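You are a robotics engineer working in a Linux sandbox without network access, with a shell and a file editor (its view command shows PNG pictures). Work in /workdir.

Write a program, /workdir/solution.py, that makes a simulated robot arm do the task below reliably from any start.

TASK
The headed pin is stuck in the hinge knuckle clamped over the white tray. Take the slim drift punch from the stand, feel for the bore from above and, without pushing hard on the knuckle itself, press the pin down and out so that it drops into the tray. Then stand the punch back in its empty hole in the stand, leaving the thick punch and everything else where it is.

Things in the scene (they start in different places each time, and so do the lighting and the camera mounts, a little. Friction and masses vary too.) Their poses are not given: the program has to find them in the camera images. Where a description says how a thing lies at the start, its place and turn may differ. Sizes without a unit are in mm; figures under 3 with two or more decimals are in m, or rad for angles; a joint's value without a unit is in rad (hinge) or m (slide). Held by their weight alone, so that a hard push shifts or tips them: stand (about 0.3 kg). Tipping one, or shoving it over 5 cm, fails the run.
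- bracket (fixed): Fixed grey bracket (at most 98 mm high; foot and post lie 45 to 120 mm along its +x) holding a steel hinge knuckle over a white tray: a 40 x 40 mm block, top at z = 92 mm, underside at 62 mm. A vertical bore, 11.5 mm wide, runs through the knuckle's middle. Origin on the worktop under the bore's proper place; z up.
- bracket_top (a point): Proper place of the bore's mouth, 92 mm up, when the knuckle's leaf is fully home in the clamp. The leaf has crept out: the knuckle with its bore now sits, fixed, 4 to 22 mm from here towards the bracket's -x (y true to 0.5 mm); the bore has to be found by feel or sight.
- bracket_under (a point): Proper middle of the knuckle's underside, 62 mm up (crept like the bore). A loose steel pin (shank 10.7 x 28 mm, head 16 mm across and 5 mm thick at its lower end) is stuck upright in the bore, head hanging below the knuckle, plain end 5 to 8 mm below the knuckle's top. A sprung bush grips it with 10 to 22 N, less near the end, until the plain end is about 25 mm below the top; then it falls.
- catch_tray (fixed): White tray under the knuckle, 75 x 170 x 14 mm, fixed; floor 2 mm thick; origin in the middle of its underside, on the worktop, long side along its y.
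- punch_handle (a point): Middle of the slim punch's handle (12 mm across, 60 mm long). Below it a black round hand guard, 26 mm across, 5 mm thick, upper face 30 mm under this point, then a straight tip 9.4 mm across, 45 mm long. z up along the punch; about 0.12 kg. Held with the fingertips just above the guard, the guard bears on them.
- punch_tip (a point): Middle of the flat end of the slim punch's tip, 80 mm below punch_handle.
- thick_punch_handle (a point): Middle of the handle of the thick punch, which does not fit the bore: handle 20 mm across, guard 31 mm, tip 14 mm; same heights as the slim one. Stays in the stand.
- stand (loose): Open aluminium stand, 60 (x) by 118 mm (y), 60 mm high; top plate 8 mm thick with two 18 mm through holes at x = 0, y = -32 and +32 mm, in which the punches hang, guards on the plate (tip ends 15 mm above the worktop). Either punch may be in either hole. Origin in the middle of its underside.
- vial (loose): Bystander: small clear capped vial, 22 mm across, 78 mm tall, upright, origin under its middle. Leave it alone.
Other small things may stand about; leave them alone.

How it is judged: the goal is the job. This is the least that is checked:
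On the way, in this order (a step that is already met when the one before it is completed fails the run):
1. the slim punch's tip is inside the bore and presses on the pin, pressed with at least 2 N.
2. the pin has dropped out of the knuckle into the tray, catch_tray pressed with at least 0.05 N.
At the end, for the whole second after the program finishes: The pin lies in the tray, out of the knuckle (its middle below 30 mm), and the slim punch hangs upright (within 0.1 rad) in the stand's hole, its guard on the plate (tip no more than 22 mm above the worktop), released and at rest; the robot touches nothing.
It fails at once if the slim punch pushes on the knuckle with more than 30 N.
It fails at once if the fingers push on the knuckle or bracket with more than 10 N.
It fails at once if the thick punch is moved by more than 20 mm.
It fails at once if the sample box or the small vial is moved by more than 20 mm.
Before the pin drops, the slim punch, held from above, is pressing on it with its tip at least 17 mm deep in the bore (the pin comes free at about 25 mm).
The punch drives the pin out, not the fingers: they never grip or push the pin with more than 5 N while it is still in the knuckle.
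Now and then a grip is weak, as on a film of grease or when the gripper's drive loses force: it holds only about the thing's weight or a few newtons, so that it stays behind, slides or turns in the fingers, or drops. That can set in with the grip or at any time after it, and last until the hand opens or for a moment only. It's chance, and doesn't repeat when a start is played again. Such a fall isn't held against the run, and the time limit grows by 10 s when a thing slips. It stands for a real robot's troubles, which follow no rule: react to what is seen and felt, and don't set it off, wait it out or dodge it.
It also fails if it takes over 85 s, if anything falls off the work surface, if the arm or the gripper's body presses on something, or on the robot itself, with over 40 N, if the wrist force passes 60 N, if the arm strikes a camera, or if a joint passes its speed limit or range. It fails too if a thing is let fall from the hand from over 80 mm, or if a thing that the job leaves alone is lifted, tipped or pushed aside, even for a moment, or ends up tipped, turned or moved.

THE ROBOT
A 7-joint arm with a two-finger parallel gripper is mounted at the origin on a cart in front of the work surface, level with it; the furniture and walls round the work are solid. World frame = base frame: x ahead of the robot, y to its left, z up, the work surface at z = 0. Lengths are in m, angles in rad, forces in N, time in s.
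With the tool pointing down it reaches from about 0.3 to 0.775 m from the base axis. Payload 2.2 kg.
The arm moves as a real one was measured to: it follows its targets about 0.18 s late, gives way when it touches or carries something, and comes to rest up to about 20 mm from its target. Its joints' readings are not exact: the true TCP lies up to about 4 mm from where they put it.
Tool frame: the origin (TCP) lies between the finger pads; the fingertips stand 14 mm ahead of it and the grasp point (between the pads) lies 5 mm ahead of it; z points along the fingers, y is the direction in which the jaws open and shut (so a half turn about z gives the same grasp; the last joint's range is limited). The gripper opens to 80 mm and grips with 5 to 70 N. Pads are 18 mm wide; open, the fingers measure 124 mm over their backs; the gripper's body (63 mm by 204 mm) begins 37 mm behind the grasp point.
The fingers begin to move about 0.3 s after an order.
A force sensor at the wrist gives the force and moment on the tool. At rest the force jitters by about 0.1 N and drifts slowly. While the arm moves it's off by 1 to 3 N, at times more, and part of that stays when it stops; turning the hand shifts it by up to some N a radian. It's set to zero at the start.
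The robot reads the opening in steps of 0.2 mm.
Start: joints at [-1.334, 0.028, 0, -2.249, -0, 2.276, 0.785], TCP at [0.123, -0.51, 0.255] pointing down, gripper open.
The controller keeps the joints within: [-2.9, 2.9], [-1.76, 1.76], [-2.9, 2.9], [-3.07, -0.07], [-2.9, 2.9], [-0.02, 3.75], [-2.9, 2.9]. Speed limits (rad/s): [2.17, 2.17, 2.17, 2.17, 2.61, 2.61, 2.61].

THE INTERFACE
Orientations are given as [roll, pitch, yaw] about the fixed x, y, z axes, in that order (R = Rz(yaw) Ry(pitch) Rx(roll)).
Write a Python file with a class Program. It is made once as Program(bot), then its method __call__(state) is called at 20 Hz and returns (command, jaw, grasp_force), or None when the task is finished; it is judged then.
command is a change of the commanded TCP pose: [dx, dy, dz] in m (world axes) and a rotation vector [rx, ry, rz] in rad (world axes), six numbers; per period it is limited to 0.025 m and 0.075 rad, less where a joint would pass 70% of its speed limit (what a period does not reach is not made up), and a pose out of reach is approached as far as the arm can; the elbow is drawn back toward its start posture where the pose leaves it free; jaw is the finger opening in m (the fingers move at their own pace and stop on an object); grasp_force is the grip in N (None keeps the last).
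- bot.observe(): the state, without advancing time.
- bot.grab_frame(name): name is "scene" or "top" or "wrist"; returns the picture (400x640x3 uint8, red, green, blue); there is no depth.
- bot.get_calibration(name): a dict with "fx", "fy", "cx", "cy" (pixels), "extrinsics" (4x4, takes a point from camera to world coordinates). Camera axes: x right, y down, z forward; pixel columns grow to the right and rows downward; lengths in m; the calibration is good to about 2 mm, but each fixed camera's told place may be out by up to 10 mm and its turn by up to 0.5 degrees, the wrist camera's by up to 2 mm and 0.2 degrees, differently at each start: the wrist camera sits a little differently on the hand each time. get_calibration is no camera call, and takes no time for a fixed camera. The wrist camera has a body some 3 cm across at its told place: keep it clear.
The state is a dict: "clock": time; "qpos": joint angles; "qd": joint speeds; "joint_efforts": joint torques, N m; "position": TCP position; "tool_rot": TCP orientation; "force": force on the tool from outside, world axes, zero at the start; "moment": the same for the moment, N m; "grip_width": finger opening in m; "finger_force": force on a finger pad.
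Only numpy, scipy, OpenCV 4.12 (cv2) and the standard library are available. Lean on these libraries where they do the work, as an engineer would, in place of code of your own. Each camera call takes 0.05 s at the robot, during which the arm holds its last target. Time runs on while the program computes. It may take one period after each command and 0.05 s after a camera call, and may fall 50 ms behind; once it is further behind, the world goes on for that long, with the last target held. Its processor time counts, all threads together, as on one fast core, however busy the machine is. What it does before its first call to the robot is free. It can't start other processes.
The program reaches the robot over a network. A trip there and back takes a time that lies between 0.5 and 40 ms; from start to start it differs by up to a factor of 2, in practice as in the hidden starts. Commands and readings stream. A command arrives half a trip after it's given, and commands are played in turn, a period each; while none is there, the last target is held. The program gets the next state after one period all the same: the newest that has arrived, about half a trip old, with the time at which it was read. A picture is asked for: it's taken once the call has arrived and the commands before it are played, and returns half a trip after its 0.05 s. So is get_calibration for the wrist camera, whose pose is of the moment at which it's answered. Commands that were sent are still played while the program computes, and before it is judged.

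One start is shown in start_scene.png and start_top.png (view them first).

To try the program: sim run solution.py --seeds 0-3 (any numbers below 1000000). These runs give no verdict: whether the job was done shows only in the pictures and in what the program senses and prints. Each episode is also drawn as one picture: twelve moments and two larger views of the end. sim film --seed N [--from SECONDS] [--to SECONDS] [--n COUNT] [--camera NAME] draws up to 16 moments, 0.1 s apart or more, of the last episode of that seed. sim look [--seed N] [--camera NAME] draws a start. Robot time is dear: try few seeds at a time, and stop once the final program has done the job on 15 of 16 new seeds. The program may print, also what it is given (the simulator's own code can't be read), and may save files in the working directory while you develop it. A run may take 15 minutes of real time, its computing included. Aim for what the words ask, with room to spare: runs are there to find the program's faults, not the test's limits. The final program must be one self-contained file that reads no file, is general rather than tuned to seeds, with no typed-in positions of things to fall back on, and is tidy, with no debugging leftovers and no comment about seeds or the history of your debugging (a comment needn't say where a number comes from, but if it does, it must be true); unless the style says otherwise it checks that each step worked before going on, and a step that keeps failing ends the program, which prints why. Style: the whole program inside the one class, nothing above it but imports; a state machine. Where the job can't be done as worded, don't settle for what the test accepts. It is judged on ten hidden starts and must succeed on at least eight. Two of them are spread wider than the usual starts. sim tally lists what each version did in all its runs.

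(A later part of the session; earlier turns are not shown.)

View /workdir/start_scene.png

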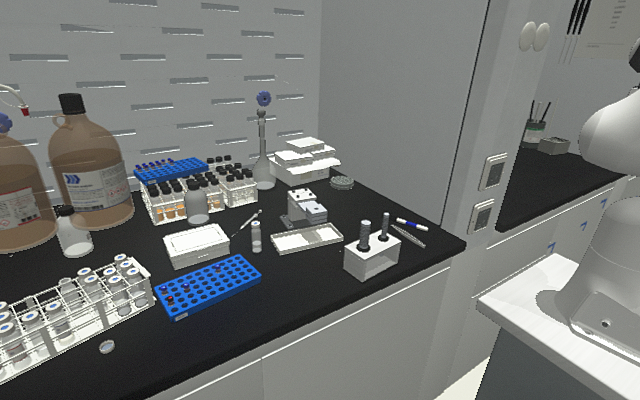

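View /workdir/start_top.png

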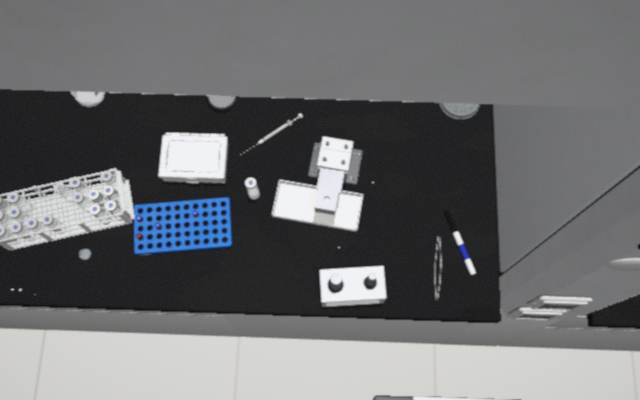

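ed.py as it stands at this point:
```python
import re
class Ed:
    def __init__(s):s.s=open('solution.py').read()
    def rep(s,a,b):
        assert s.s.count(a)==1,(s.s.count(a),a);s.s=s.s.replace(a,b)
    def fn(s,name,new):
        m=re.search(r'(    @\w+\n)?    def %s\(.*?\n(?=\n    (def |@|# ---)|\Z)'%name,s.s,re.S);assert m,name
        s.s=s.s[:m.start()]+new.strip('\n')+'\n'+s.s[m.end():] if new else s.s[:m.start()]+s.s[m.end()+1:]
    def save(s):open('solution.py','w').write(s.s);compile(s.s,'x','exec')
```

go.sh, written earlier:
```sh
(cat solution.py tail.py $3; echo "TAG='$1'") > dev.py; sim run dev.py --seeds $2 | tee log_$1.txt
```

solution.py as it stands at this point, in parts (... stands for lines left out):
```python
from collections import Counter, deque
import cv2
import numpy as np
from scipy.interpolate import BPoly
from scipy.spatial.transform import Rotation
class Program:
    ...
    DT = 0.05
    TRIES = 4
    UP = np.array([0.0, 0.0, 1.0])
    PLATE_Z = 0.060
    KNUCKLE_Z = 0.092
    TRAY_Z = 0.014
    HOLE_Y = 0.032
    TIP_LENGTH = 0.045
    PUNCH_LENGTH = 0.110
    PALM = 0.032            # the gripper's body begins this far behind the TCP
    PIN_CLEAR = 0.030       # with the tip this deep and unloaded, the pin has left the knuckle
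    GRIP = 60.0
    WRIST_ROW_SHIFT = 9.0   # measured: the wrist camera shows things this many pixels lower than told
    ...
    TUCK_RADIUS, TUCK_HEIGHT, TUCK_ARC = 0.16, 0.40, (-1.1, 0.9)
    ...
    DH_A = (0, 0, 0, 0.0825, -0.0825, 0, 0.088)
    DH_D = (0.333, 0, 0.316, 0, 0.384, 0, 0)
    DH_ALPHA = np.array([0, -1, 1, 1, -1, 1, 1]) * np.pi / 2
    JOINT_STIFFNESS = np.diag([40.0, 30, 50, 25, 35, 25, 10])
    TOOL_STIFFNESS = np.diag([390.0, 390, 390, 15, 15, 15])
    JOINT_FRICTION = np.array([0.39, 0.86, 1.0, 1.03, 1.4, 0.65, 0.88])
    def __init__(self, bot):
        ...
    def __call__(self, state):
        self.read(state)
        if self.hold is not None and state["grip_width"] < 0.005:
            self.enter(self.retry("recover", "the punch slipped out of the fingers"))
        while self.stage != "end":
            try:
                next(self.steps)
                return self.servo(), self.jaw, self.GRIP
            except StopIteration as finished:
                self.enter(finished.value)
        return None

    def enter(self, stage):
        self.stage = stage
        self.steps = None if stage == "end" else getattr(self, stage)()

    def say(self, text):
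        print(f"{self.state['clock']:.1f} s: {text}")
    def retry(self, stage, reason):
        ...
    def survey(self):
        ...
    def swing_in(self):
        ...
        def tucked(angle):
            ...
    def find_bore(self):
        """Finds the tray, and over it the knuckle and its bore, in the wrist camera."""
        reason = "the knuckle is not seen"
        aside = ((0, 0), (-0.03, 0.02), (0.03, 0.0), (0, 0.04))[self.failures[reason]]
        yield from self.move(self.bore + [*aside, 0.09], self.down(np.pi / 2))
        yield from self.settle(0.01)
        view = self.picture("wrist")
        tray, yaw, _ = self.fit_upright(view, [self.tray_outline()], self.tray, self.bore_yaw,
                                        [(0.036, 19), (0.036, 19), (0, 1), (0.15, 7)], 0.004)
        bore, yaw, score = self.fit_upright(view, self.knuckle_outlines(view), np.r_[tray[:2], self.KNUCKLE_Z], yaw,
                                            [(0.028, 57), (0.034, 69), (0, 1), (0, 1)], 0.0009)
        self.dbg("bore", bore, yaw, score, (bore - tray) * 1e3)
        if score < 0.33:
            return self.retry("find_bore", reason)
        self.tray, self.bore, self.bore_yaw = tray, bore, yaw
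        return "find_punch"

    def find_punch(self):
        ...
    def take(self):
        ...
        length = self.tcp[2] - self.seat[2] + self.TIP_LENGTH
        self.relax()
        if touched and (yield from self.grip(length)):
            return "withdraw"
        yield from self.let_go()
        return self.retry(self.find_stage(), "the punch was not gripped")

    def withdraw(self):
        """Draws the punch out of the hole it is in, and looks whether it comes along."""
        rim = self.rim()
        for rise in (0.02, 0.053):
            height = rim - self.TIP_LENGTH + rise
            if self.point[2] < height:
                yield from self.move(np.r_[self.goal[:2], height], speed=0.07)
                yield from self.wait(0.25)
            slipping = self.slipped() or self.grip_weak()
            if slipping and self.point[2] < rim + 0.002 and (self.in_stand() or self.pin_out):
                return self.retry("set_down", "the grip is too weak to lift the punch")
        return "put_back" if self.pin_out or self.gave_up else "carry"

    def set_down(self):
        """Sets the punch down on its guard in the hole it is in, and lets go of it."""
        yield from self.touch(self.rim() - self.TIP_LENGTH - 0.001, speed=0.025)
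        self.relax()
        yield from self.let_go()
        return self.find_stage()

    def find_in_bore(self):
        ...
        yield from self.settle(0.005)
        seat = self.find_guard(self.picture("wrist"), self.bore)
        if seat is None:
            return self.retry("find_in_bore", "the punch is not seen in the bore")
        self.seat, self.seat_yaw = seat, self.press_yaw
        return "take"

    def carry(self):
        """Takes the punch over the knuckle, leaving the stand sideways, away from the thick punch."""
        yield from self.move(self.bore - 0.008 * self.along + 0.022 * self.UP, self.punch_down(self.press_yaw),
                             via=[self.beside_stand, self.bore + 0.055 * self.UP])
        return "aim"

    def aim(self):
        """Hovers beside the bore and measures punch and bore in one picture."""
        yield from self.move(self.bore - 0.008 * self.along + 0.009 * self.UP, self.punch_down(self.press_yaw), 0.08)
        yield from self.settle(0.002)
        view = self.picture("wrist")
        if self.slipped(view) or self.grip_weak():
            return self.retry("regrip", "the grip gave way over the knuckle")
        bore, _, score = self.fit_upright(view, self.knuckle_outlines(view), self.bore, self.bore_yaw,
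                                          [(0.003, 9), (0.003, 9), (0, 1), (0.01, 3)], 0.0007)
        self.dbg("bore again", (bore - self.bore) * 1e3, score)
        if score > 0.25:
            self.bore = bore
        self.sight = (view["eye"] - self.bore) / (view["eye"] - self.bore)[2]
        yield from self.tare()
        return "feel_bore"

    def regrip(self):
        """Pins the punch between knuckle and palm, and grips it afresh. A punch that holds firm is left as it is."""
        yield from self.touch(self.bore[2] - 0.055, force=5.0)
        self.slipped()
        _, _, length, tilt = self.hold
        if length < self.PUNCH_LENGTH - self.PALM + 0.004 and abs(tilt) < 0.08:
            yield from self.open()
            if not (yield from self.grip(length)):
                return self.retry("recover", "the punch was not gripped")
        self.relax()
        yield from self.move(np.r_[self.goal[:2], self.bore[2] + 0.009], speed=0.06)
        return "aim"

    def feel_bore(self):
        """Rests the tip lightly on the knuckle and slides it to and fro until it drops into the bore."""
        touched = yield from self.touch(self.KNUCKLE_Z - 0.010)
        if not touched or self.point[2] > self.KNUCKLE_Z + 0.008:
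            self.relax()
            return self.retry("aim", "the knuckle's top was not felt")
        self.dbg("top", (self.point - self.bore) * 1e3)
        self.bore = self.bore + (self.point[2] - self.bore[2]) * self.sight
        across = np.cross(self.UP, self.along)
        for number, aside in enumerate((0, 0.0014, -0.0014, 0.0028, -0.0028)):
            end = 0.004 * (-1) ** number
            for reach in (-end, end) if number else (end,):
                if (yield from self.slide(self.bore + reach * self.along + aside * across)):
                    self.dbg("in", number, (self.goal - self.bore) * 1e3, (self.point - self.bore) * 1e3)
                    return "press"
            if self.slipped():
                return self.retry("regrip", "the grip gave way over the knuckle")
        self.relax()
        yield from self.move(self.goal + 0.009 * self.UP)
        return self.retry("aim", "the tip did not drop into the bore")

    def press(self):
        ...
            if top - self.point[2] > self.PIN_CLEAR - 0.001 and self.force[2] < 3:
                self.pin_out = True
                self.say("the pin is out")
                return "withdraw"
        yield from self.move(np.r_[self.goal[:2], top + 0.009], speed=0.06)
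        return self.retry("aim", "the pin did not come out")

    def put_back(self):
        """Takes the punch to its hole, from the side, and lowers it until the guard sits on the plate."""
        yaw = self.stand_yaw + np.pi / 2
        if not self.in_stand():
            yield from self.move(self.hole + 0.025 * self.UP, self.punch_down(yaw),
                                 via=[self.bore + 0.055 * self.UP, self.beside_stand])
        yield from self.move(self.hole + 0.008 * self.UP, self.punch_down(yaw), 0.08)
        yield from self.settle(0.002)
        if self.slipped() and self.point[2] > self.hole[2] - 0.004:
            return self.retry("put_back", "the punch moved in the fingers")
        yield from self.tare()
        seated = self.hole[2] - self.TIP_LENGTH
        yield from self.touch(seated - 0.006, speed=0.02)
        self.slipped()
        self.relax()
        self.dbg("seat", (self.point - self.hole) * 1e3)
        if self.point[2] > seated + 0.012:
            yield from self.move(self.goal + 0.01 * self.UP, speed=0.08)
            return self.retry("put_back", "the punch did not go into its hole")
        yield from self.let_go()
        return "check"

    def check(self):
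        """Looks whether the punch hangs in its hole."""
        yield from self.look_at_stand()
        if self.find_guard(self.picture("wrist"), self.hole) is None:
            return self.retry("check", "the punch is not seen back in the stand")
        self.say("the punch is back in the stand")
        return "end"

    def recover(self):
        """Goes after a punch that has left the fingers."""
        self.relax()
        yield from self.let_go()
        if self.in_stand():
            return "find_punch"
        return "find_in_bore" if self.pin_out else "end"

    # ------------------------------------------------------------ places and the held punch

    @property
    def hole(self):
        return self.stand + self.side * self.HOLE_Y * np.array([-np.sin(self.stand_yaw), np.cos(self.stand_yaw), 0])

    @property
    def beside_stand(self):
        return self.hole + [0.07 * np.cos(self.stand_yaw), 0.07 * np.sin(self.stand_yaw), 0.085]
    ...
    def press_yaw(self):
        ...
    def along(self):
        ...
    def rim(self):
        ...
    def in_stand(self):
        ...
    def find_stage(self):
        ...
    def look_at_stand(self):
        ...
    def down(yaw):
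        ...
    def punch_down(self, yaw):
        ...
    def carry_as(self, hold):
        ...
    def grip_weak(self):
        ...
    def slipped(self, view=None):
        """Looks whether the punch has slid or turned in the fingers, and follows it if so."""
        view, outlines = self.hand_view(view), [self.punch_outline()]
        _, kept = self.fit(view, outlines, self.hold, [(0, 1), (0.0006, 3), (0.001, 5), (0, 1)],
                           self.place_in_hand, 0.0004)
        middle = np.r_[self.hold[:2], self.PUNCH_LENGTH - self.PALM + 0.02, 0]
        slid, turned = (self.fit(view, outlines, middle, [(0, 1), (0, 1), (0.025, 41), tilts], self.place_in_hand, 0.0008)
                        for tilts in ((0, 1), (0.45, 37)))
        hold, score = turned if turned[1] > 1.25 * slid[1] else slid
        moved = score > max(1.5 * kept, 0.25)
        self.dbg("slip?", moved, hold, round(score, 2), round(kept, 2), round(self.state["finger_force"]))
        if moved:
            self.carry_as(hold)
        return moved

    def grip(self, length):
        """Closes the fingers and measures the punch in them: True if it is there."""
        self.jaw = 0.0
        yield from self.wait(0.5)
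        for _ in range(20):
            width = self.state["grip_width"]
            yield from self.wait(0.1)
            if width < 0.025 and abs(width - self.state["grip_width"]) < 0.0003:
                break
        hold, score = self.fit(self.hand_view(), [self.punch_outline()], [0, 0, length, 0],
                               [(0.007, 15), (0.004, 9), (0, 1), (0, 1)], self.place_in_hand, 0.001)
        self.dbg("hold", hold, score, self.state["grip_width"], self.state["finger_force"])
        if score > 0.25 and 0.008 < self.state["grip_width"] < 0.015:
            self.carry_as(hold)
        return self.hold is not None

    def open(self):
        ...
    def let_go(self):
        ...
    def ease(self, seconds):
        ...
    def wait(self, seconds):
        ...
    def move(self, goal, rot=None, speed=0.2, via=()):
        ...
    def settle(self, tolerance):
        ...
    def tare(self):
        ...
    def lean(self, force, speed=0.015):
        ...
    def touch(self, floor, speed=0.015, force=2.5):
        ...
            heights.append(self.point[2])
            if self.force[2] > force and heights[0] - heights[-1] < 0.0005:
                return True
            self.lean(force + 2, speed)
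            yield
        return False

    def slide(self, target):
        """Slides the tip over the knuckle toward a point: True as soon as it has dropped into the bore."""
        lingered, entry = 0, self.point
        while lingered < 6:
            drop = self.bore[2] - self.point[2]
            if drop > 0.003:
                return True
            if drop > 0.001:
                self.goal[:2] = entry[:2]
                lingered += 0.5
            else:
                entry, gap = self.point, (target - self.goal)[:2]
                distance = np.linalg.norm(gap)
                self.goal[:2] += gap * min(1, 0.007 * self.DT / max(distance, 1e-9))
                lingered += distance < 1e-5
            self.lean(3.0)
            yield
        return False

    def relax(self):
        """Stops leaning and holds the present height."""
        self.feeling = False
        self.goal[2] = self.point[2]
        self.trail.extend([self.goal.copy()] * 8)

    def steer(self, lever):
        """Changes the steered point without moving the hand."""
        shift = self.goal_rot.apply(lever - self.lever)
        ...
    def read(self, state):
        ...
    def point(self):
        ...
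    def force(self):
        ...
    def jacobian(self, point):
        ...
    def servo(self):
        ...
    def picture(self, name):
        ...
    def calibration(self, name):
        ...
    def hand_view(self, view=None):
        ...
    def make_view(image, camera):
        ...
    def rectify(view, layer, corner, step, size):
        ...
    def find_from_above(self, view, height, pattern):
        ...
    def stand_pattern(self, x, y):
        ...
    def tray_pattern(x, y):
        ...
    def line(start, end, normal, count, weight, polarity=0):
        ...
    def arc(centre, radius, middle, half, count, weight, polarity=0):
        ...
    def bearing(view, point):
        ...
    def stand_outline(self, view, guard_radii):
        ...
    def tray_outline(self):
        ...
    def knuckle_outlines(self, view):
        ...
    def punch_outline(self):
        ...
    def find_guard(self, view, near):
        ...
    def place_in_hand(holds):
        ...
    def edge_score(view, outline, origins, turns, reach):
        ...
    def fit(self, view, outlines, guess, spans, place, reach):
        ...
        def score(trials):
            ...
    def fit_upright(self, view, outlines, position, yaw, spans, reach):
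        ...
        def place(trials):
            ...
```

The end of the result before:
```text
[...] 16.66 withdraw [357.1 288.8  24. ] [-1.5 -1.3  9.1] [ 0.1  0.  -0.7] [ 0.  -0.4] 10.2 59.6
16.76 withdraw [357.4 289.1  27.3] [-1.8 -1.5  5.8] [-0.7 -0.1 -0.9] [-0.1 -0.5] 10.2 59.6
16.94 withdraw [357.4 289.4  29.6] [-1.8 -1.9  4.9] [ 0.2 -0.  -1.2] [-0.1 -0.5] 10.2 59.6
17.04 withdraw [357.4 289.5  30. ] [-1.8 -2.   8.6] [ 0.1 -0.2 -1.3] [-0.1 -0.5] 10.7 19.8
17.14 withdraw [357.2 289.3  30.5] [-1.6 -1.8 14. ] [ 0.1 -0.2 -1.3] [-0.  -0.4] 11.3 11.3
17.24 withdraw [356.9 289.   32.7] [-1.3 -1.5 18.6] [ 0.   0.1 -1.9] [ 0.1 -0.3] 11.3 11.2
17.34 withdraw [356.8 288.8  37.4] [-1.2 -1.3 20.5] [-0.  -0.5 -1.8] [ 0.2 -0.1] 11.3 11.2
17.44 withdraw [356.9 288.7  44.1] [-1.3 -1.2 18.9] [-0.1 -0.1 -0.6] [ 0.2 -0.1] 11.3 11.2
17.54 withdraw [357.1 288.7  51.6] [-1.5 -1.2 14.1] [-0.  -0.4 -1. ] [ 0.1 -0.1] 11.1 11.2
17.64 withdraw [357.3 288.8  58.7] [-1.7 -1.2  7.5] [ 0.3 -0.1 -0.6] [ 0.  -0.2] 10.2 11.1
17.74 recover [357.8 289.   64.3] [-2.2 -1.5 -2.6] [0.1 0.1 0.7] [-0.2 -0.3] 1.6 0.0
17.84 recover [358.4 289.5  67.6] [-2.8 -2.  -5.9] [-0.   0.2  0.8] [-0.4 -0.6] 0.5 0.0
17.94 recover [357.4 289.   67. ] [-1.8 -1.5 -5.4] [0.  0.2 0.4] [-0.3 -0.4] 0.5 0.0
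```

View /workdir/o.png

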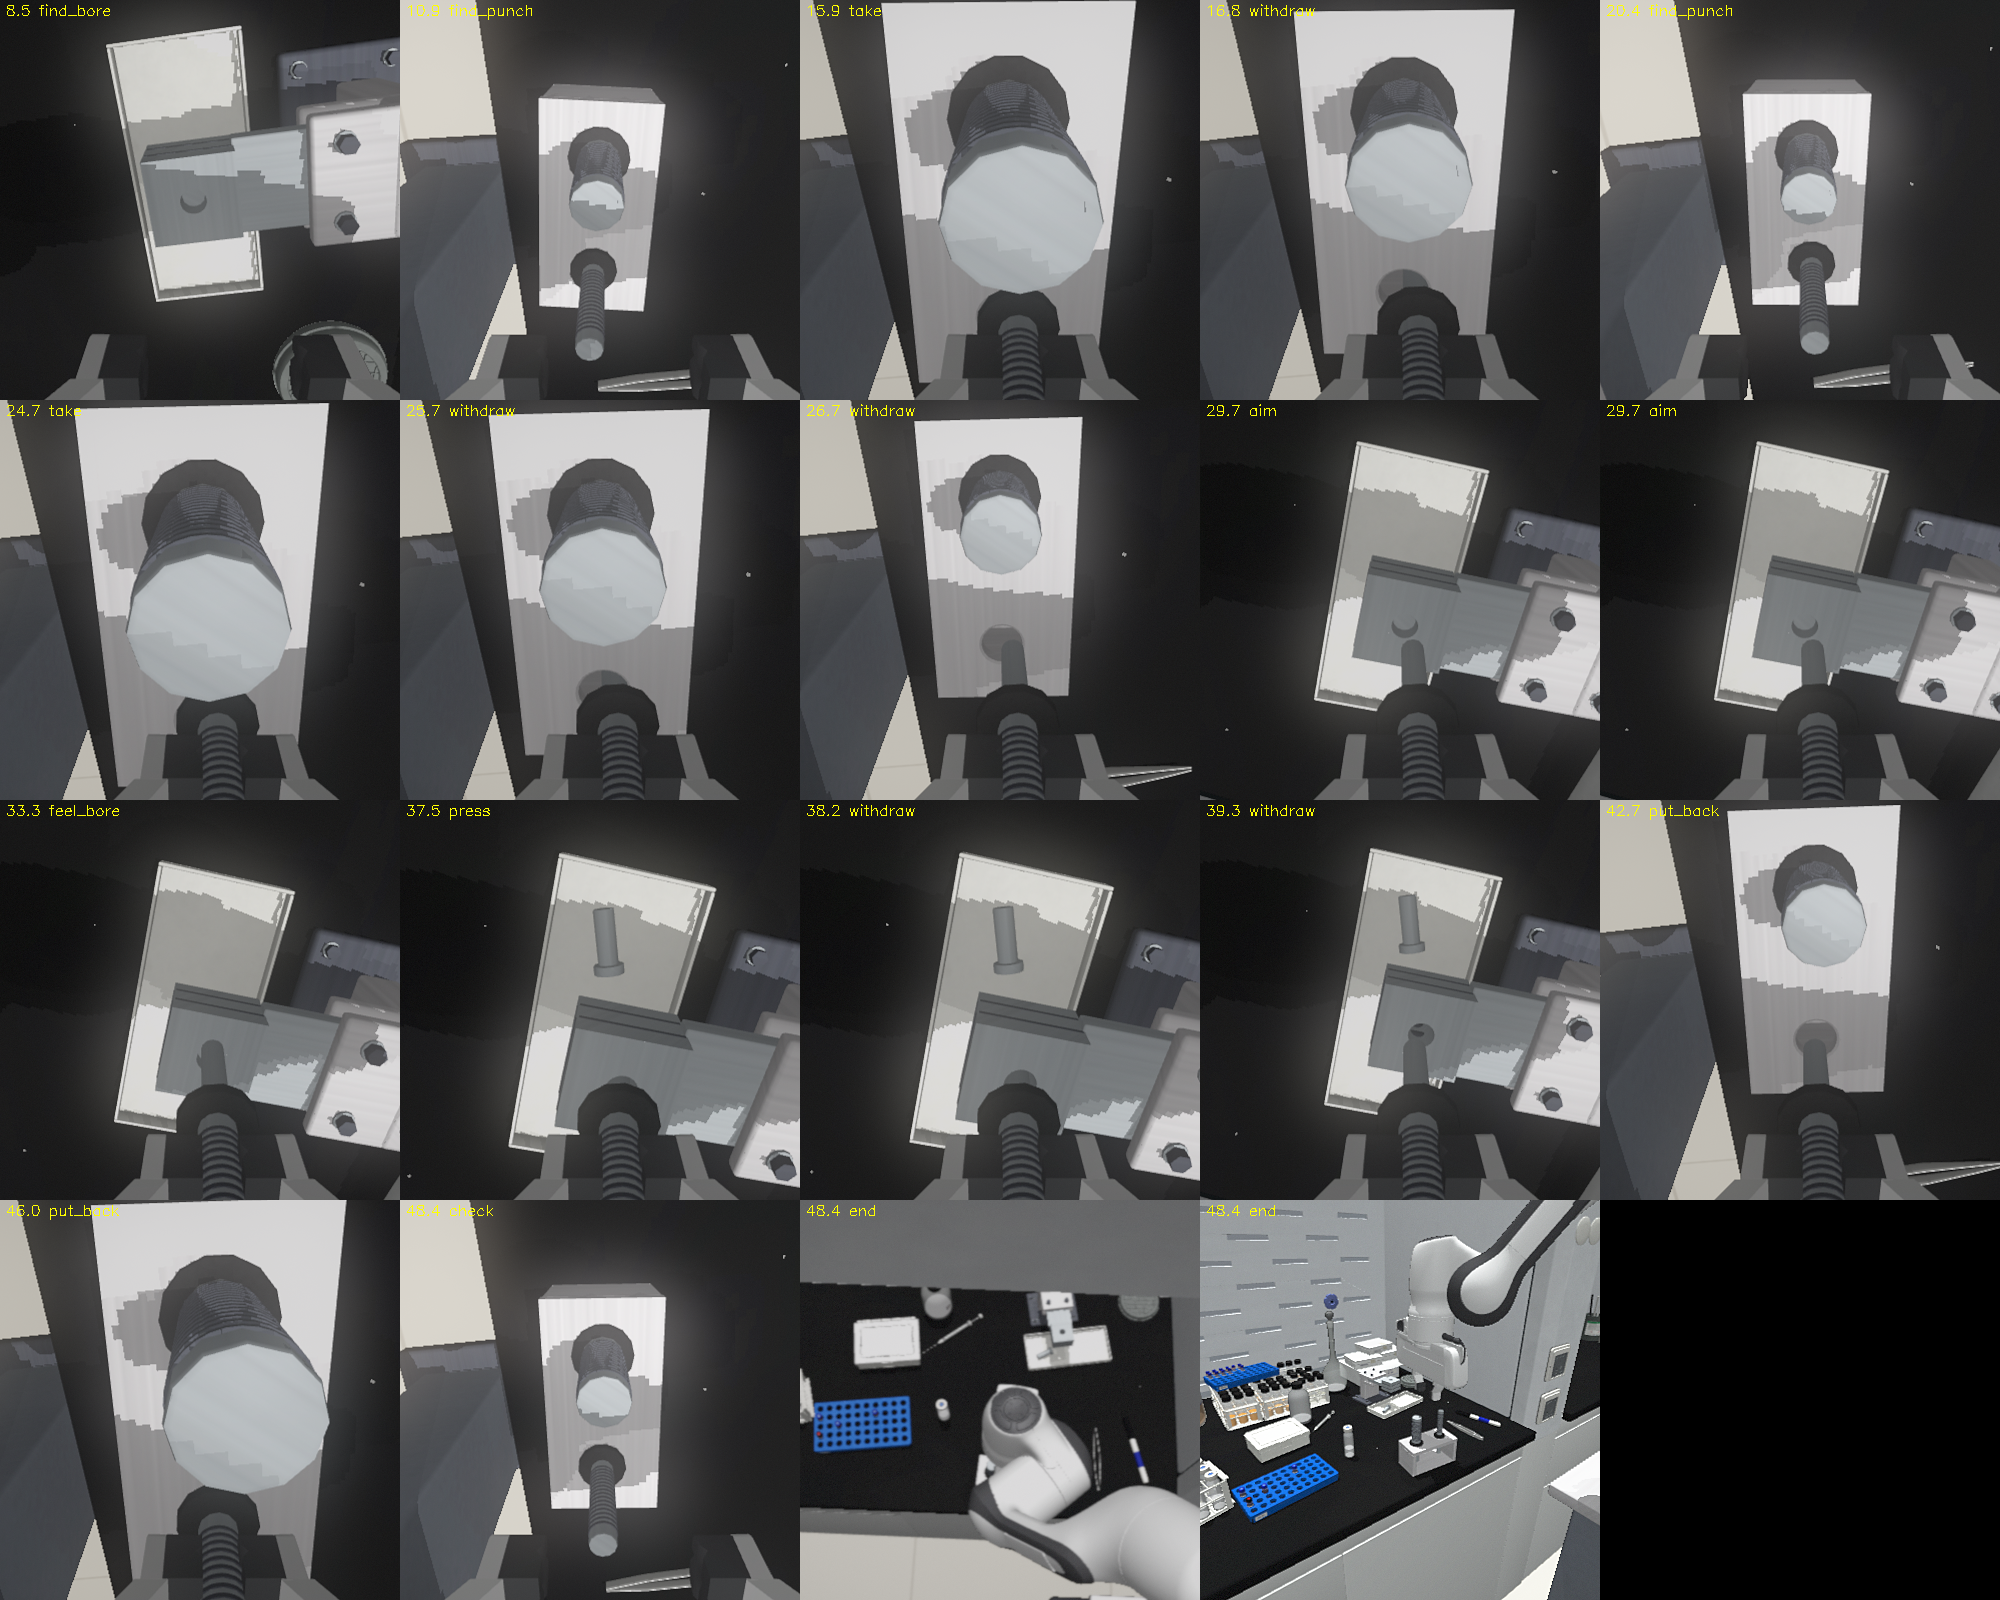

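```bash
cd /workdir; python3 - <<'E'
from ed import Ed
e=Ed()
e.rep('''        if self.hold is not None and state["grip_width"] < 0.005:
            self.enter(self.retry("recover", "the punch slipped out of the fingers"))
''','''        if self.hold is not None:
            self.watch_grip()
''')
e.rep('''    def enter(self, stage):''','''    def watch_grip(self):
        """Breaks off the running state when the grip fails."""
        if self.state["grip_width"] < 0.005:
            self.enter(self.retry("recover", "the punch slipped out of the fingers"))
        elif self.state["finger_force"] < 0.7 * self.GRIP:
            if self.stage == "withdraw" and self.can_set_down():
                self.enter(self.retry("set_down", "the grip is too weak to lift the punch"))
            elif self.stage == "feel_bore":
                self.enter(self.retry("regrip", "the grip gave way over the knuckle"))

    def enter(self, stage):''')
e.fn('grip_weak','''
    def can_set_down(self):
        """Whether the tip is in a hole in which the punch would hang by its guard."""
        return self.point[2] < self.mouth[2] + 0.002 and (self.in_stand() or self.pin_out)
''')
e.fn('rim','''
    @property
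    def mouth(self):
        """The mouth of the hole that the hand is over."""
        return self.hole if self.in_stand() else self.bore
''')
e.rep("self.rim() - self.TIP_LENGTH","self.mouth[2] - self.TIP_LENGTH")
e.rep("TRIES = 4","TRIES = 5")
e.rep("((0, 0), (-0.03, 0.02), (0.03, 0.0), (0, 0.04))[","((0, 0), (-0.03, 0.02), (0.03, 0), (0, 0.04), (-0.03, 0))[")
e.fn('withdraw','''
    def withdraw(self):
        """Draws the punch out of the hole it is in, and looks whether it comes along."""
        axis = self.hole[:2] if self.in_stand() else self.goal[:2].copy()
        for height in self.mouth[2] + np.array([-0.025, 0.008]):
            if self.point[2] < height:
                yield from self.move(np.r_[axis, height], speed=0.07)
                yield from self.wait(0.25)
            if self.slipped() and self.can_set_down():
                return self.retry("set_down", "the grip is too weak to lift the punch")
        return "put_back" if self.pin_out or self.gave_up else "carry"
''')
e.fn('carry','''
    def carry(self):
        """Takes the punch over the knuckle, leaving the stand sideways, away from the thick punch."""
        yield from self.move(self.landing + 0.03 * self.UP, self.punch_down(self.press_yaw),
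                             via=[self.beside_stand, self.landing + 0.055 * self.UP])
        yield from self.wait(0.2)
        return self.retry("regrip", "the grip gave way over the knuckle") if self.slipped() else "aim"
''')
e.fn('aim','''
    def aim(self):
        """Hovers beside the bore and measures punch and bore in one picture."""
        yield from self.move(self.landing + 0.009 * self.UP, self.punch_down(self.press_yaw), 0.08)
        yield from self.settle(0.002)
        view = self.picture("wrist")
        if self.slipped(view):
            return self.retry("regrip", "the grip gave way over the knuckle")
        self.carry_as(self.fit(self.hand_view(view), [self.punch_outline()], self.hold,
                               [(0.002, 7), (0.001, 5), (0, 1), (0, 1)], self.place_in_hand, 0.0005)[0])
        bore, _, score = self.fit_upright(view, self.knuckle_outlines(view), self.bore, self.bore_yaw,
                                          [(0.004, 11), (0.004, 11), (0, 1), (0.01, 3)], 0.0007)
        self.dbg("bore again", (bore - self.bore) * 1e3, score, self.hold)
        if score > 0.22:
            self.bore = bore
        self.sight = (view["eye"] - self.bore) / (view["eye"] - self.bore)[2]
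        self.goal[:2] = self.landing[:2]
        yield from self.tare()
        return "feel_bore"
''')
e.fn('regrip','''
    def regrip(self):
        """Pins the punch upright between knuckle and palm and grips it afresh, unless it holds firm as it is."""
        yield from self.touch(self.bore[2] - 0.055, force=4.0)
        self.slipped()
        if abs(self.hold[3]) > 0.05:
            tip = self.point
            self.carry_as(self.hold * [1, 1, 1, 0])
            yield from self.move(np.r_[tip[:2], self.goal[2]], self.down(self.press_yaw), 0.03)
            yield from self.wait(0.4)
            self.slipped()
        _, _, length, tilt = self.hold
        if length < self.PUNCH_LENGTH - self.PALM + 0.004 and abs(tilt) < 0.06:
            yield from self.open()
            if not (yield from self.grip(length)):
                return self.retry("recover", "the punch was not gripped")
        self.relax()
        yield from self.move(np.r_[self.goal[:2], self.bore[2] + 0.009], speed=0.06)
        return "aim"
''')
e.rep('''        across = np.cross(self.UP, self.along)
''','')
e.rep("aside * across","aside * self.across")
e.rep('''    @property
    def mouth(self):''','''    @property
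    def across(self):
        return np.cross(self.UP, self.along)

    @property
    def landing(self):
        """Where the tip is set on the knuckle: behind the bore, which the camera then still sees."""
        return self.bore - 0.008 * self.along

    @property
    def mouth(self):''')
e.fn('slide','''
    def slide(self, target):
        """Slides the tip over the knuckle toward a point: True as soon as it has dropped into the bore."""
        lingered, entry = 0, self.point
        while lingered < 6:
            drop = self.bore[2] - self.point[2]
            if drop > 0.003:
                return True
            if drop > 0.001:
                self.goal[:2] = entry[:2]
                lingered += 0.5
            else:
                entry, gap = self.point, (target - self.goal)[:2]
                distance = np.linalg.norm(gap)
                on_track = abs((self.goal - self.point) @ self.across) < 0.0006
                self.goal[:2] += gap * min(1, (0.007 if on_track else 0.003) * self.DT / max(distance, 1e-9))
                lingered += distance < 1e-5
                # Friction under the tip calls for a stronger sideways correction than in the air.
                self.bias[:3] += 3.0 * self.DT * ((self.goal - self.point) @ self.across) * self.across
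            self.lean(3.0)
            yield
        return False
''')
e.fn('put_back','''
    def put_back(self):
        """Takes the punch to its hole, from the side, and lowers it until the guard sits on the plate."""
        yaw = self.stand_yaw + np.pi / 2
        if not self.in_stand():
            yield from self.move(self.hole + 0.03 * self.UP, self.punch_down(yaw),
                                 via=[self.bore + 0.055 * self.UP, self.beside_stand])
            yield from self.wait(0.2)
            self.slipped()
        hover = min(self.goal[2], self.hole[2] + 0.008)
        yield from self.move(np.r_[self.hole[:2], hover], self.punch_down(yaw), 0.08)
        yield from self.settle(0.004)
        view = self.picture("wrist")
        if self.slipped(view) and self.point[2] > self.hole[2] - 0.004:
            return self.retry("put_back", "the punch moved in the fingers")
        stand, _, score = self.fit_upright(view, [self.stand_outline(view, {-self.side: 0.0152})], self.stand,
                                           self.stand_yaw, [(0.006, 13), (0.006, 13), (0, 1), (0.02, 3)], 0.001)
        self.dbg("stand again", (stand - self.stand) * 1e3, score)
        if score > 0.35:
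            self.stand = stand
        self.goal[:2] = self.hole[:2]
        yield from self.settle(0.0015)
        yield from self.tare()
        seated = self.hole[2] - self.TIP_LENGTH
        yield from self.touch(seated - 0.006, speed=0.02)
        self.slipped()
        self.relax()
        self.dbg("seat", (self.point - self.hole) * 1e3)
        if self.point[2] > seated + 0.012:
            yield from self.move(self.goal + 0.01 * self.UP, speed=0.08)
            return self.retry("put_back", "the punch did not go into its hole")
        yield from self.let_go()
        return "check"
''')
e.fn('recover','''
    def recover(self):
        """Goes after a punch that has left the fingers: it may hang in the stand or in the emptied bore."""
        self.relax()
        yield from self.let_go()
        if self.in_stand():
            return "check" if self.pin_out or self.gave_up else "find_punch"
        if self.pin_out and np.linalg.norm((self.point - self.bore)[:2]) < 0.03:
            return "find_in_bore"
        self.say("giving up: the punch has fallen over, and it can only be taken upright")
        return "end"
''')
e.rep("        moved = score > max(1.5 * kept, 0.25)\n","        change = abs(hold - self.hold)\n        moved = score > max(1.5 * kept, 0.25) and (change[2] > 0.0025 or change[3] > 0.03)\n")
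e.rep('if score > 0.25 and 0.008 <','if score > 0.15 and 0.008 <')
e.save()
E
sh go.sh d 10-17 | grep -v "slip? False\| stand {\|drawn"
```

```text
seed 10: ran (46.69 s, 0.72 s of it while the program computed)
  peaks (forces smoothed over 0.04 s; joint_speed as a share of its limit): {'wrist_N': 9.66, 'joint_speed': 0.6}
  printed:
    /workdir/d/d_2067.pkl
      8.3 bore [0.6009 0.2186 0.092 ] -0.24062499999999884 0.562580574084571 [ 0.     7.125 78.   ]
      10.3 guard [-0.125  -0.1875  0.    ] 0.8265328655640283
      14.8 hold [-0.001  -0.0008  0.0785  0.    ] 0.44024823836777527 0.010215 59.86879527568817
    15.0 s: the grip is too weak to lift the punch; trying again
      17.9 guard [ 0.8437 -0.125   0.    ] 0.8293310470051234
      22.3 hold [-0.0015 -0.0008  0.0789  0.    ] 0.4286498984173423 0.010215 59.95496392250061
      28.3 bore again [-1.15  -0.625  0.   ] 0.5352746608422306 [-0.0007 -0.0008  0.0789  0.    ]
      30.1 top [ 2.1849 -7.4916 -2.6239]
      31.3 in 0 [ -0.2698  -1.3391 -11.7791] [-1.0144  0.4674 -3.9968]
      33.6 press 32.9286145840292 [-0.4439  1.6004  0.0022]
    33.6 s: the pin is out
      38.4 stand again [-0.7187  0.0625  0.    ] 0.8598175967669712
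      42.6 seat [ -0.4459  -0.4789 -44.8825]
      45.1 guard [1.8437 0.0625 0.    ] 0.8266211764680013
    45.1 s: the punch is back in the stand
seed 11: ran (37.3 s, 0.38 s of it while the program computed)
  peaks (forces smoothed over 0.04 s; joint_speed as a share of its limit): {'wrist_N': 6.82, 'joint_speed': 0.6}
  printed:
    /workdir/d/d_2063.pkl
      7.9 bore [0.515 0.115 0.092] -0.31249999999999895 0.7225882512355926 [-7.5937  2.375  78.    ]
      10.1 guard [-0.1563 -0.1563  0.    ] 0.8551348778936598
      14.5 hold [-0.0001  0.0013  0.0778  0.    ] 0.4850875874513617 0.010442 59.41319793462753
      19.6 bore again [-0.925  0.1    0.   ] 0.5182003997152441 [0.001  0.0025 0.0778 0.    ]
      21.0 top [ 1.4327 -7.6677 -2.4832]
      21.9 in 0 [-0.1095 -1.8668 -8.3297] [-1.0545 -0.7972 -3.7301]
      24.1 press 31.947205769245894 [1.4515 2.3908 0.0535]
    24.1 s: the pin is out
      28.9 stand again [0.2813 0.0312 0.    ] 0.8694771846540933
      33.5 seat [  0.1501   0.1805 -44.8782]
      35.8 guard [ 0.1563 -0.1875  0.    ] 0.8550587975316577
    35.8 s: the punch is back in the stand
seed 12: ran (44.65 s, 0.47 s of it while the program computed)
  peaks (forces smoothed over 0.04 s; joint_speed as a share of its limit): {'wrist_N': 9.14, 'joint_speed': 0.6}
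  printed:
    /workdir/d/d_2064.pkl
      8.3 bore [0.6197 0.2931 0.092 ] -0.22812499999999883 0.7207585844526689 [-5.2813 -0.5625 78.    ]
      10.2 guard [-0.0938 -0.0938  0.    ] 0.8408483763535817
      14.7 hold [0.0005 0.0002 0.0769 0.    ] 0.49417589742545814 0.010215 59.989673495292664
    14.8 s: the grip is too weak to lift the punch; trying again
      17.5 guard [0.625  0.0312 0.    ] 0.841570112440321
      22.0 hold [-0.0001  0.0002  0.0774  0.    ] 0.43332756054572613 0.010215 59.948070645332336
      26.7 bore again [-0.8 -0.7  0. ] 0.6313360914147961 [0.0005 0.0003 0.0774 0.    ]
      28.0 top [ 4.1283 -6.6536 -0.5062]
      29.9 in 0 [-0.2502 -1.0543 -8.4889] [-1.1547  0.3602 -3.1528]
      32.2 press 35.38209810851691 [0.2598 0.2853 0.0582]
    32.2 s: the pin is out
      36.8 stand again [0.     0.2187 0.    ] 0.8778701261585568
      40.9 seat [ -0.4569  -0.2027 -45.0089]
      43.1 guard [0.5312 0.0625 0.    ] 0.8430228448576396
    43.1 s: the punch is back in the stand
seed 13: ran (37.53 s, 0.45 s of it while the program computed)
  peaks (forces smoothed over 0.04 s; joint_speed as a share of its limit): {'wrist_N': 9.22, 'joint_speed': 0.6}
  printed:
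    /workdir/d/d_2065.pkl
      8.3 bore [0.6117 0.2981 0.092 ] -0.17656249999999876 0.37921089376961165 [-11.6563  -9.6875  78.    ]
      10.1 guard [-0.125  -0.0625  0.    ] 0.7758454730113344
      14.9 hold [-0.0014  0.0013  0.0773  0.    ] 0.5047634033998074 0.010215 59.801900535821915
      19.6 bore again [-1.15 -0.4   0.  ] 0.340387555087701 [-0.0011  0.0017  0.0773  0.    ]
      20.9 top [ 3.9021 -6.7508 -0.4751]
      22.4 in 0 [-0.1618 -0.5563 -7.4249] [-1.8111  0.5093 -3.2865]
      24.7 press 34.852997577399336 [ 0.0949 -0.4795 -0.0924]
    24.7 s: the pin is out
      29.0 stand again [0.0312 0.375  0.    ] 0.4271100097801933
      33.0 seat [  0.0836  -0.4662 -44.5609]
      36.0 guard [ 2.5312 -0.5312  0.    ] 0.7710916101932525
    36.0 s: the punch is back in the stand
seed 14: ran (37.03 s, 0.34 s of it while the program computed)
  peaks (forces smoothed over 0.04 s; joint_speed as a share of its limit): {'wrist_N': 10.26, 'joint_speed': 0.6}
  printed:
    /workdir/d/d_2097.pkl
      8.1 bore [0.6034 0.2293 0.092 ] 0.18437500000000148 0.579843236893389 [-2.3437 17.375  78.    ]
      9.8 guard [-0.0938 -0.125   0.    ] 0.760313664873441
      14.8 hold [-0.001   0.001   0.0769  0.    ] 0.46500997968933333 0.010215 59.588690400123596
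      19.4 bore again [-1.075 -0.025  0.   ] 0.565695049967277 [-0.0012  0.0016  0.0769  0.    ]
      20.8 top [ 3.2218 -7.8348 -1.1034]
      22.1 in 0 [  0.0235  -0.5548 -10.2559] [-1.9249  0.6493 -3.7753]
      24.4 press 36.446198265629214 [-0.6333  1.0378 -0.191 ]
    24.4 s: the pin is out
      28.6 stand again [-0.7187  0.75    0.    ] 0.3917235431024175
      32.6 seat [ -0.5737  -0.2834 -44.7462]
      35.5 guard [2.0312 0.0625 0.    ] 0.7575931962993407
    35.5 s: the punch is back in the stand
seed 15: ran (35.93 s, 0.43 s of it while the program computed)
  peaks (forces smoothed over 0.04 s; joint_speed as a share of its limit): {'wrist_N': 6.53, 'joint_speed': 0.6}
  printed:
    /workdir/d/d_2107.pkl
      7.8 bore [0.5258 0.1997 0.092 ] -0.30781249999999893 0.8216546321917968 [ -4.2188 -12.7812  78.    ]
      9.5 guard [-0.0312 -0.25    0.    ] 0.7543623199065526
      14.0 hold [ 0.0011 -0.0015  0.0768  0.    ] 0.46288053841297006 0.010215 59.99781399965286
      19.1 bore again [-0.95 -1.15  0.  ] 0.6487891977243911 [ 0.0014 -0.0015  0.0768  0.    ]
      20.6 top [ 2.6776 -7.6182 -0.8786]
      21.7 in 0 [  0.0602  -1.5965 -10.9589] [-0.7126 -0.7155 -3.706 ]
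      23.9 press 32.49809905419336 [ 0.316   1.3747 -0.0294]
    23.9 s: the pin is out
      28.3 stand again [0.2187 1.25   0.    ] 0.725719022670965
      32.1 seat [ -0.5428  -0.1032 -44.9564]
      34.4 guard [ 0.9062 -0.125   0.    ] 0.7543497623668775
    34.4 s: the punch is back in the stand
seed 16: ran (37.25 s, 0.42 s of it while the program computed)
  peaks (forces smoothed over 0.04 s; joint_speed as a share of its limit): {'wrist_N': 9.0, 'joint_speed': 0.6}
  printed:
    /workdir/d/d_2116.pkl
      8.1 bore [0.5965 0.2888 0.092 ] -0.12656249999999875 0.5579857754072682 [-0.75   -7.9375 78.    ]
      10.1 guard [-0.0938 -0.1875  0.    ] 0.7558338691790898
      14.6 hold [0.0012 0.     0.0779 0.    ] 0.48974826959852974 0.010215 59.980601370334625
      19.5 bore again [-0.975  0.05   0.   ] 0.5907087845552605 [0.0015 0.0003 0.0779 0.    ]
      20.9 top [ 3.4493 -6.9302 -1.2932]
      22.1 in 0 [  0.7305  -1.6842 -10.1823] [-0.8657 -0.0311 -4.2383]
      24.3 press 35.61047357996246 [-0.1758 -0.039  -0.192 ]
    24.3 s: the pin is out
      29.1 stand again [0.0312 1.1875 0.    ] 0.7132092081549111
      33.3 seat [ -0.2989   0.1291 -44.7848]
      35.7 guard [0.2813 0.3125 0.    ] 0.753423440787527
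    35.7 s: the punch is back in the stand
seed 17: ran (40.38 s, 0.47 s of it while the program computed)
  peaks (forces smoothed over 0.04 s; joint_speed as a share of its limit): {'wrist_N': 8.73, 'joint_speed': 0.6}
  printed:
    /workdir/d/d_2119.pkl
      8.5 bore [0.6399 0.2069 0.092 ] -0.11562499999999876 0.5452418978147426 [-7.6875 -3.0938 78.    ]
      12.5 guard [0. 0. 0.] 0.8171721183591417
      17.2 hold [-0.0004 -0.0001  0.0772  0.    ] 0.43705503686277536 0.010215 59.994898438453674
      22.5 bore again [-0.875 -0.175  0.   ] 0.6192469342094773 [0.0001 0.0002 0.0772 0.    ]
      23.9 top [ 2.3494 -7.3271  0.0309]
      25.2 in 0 [-0.353  -0.4284 -9.0088] [-0.5159  0.1959 -3.3911]
      27.5 press 33.77433767482434 [ 0.5952 -0.0584 -0.1976]
    27.5 s: the pin is out
      32.6 stand again [0.5625 0.1875 0.    ] 0.8500357479255785
      36.4 seat [ -0.3697  -0.1178 -44.9476]
      38.8 guard [0.8125 0.375  0.    ] 0.8146997739871342
    38.8 s: the punch is back in the stand
8 run
```

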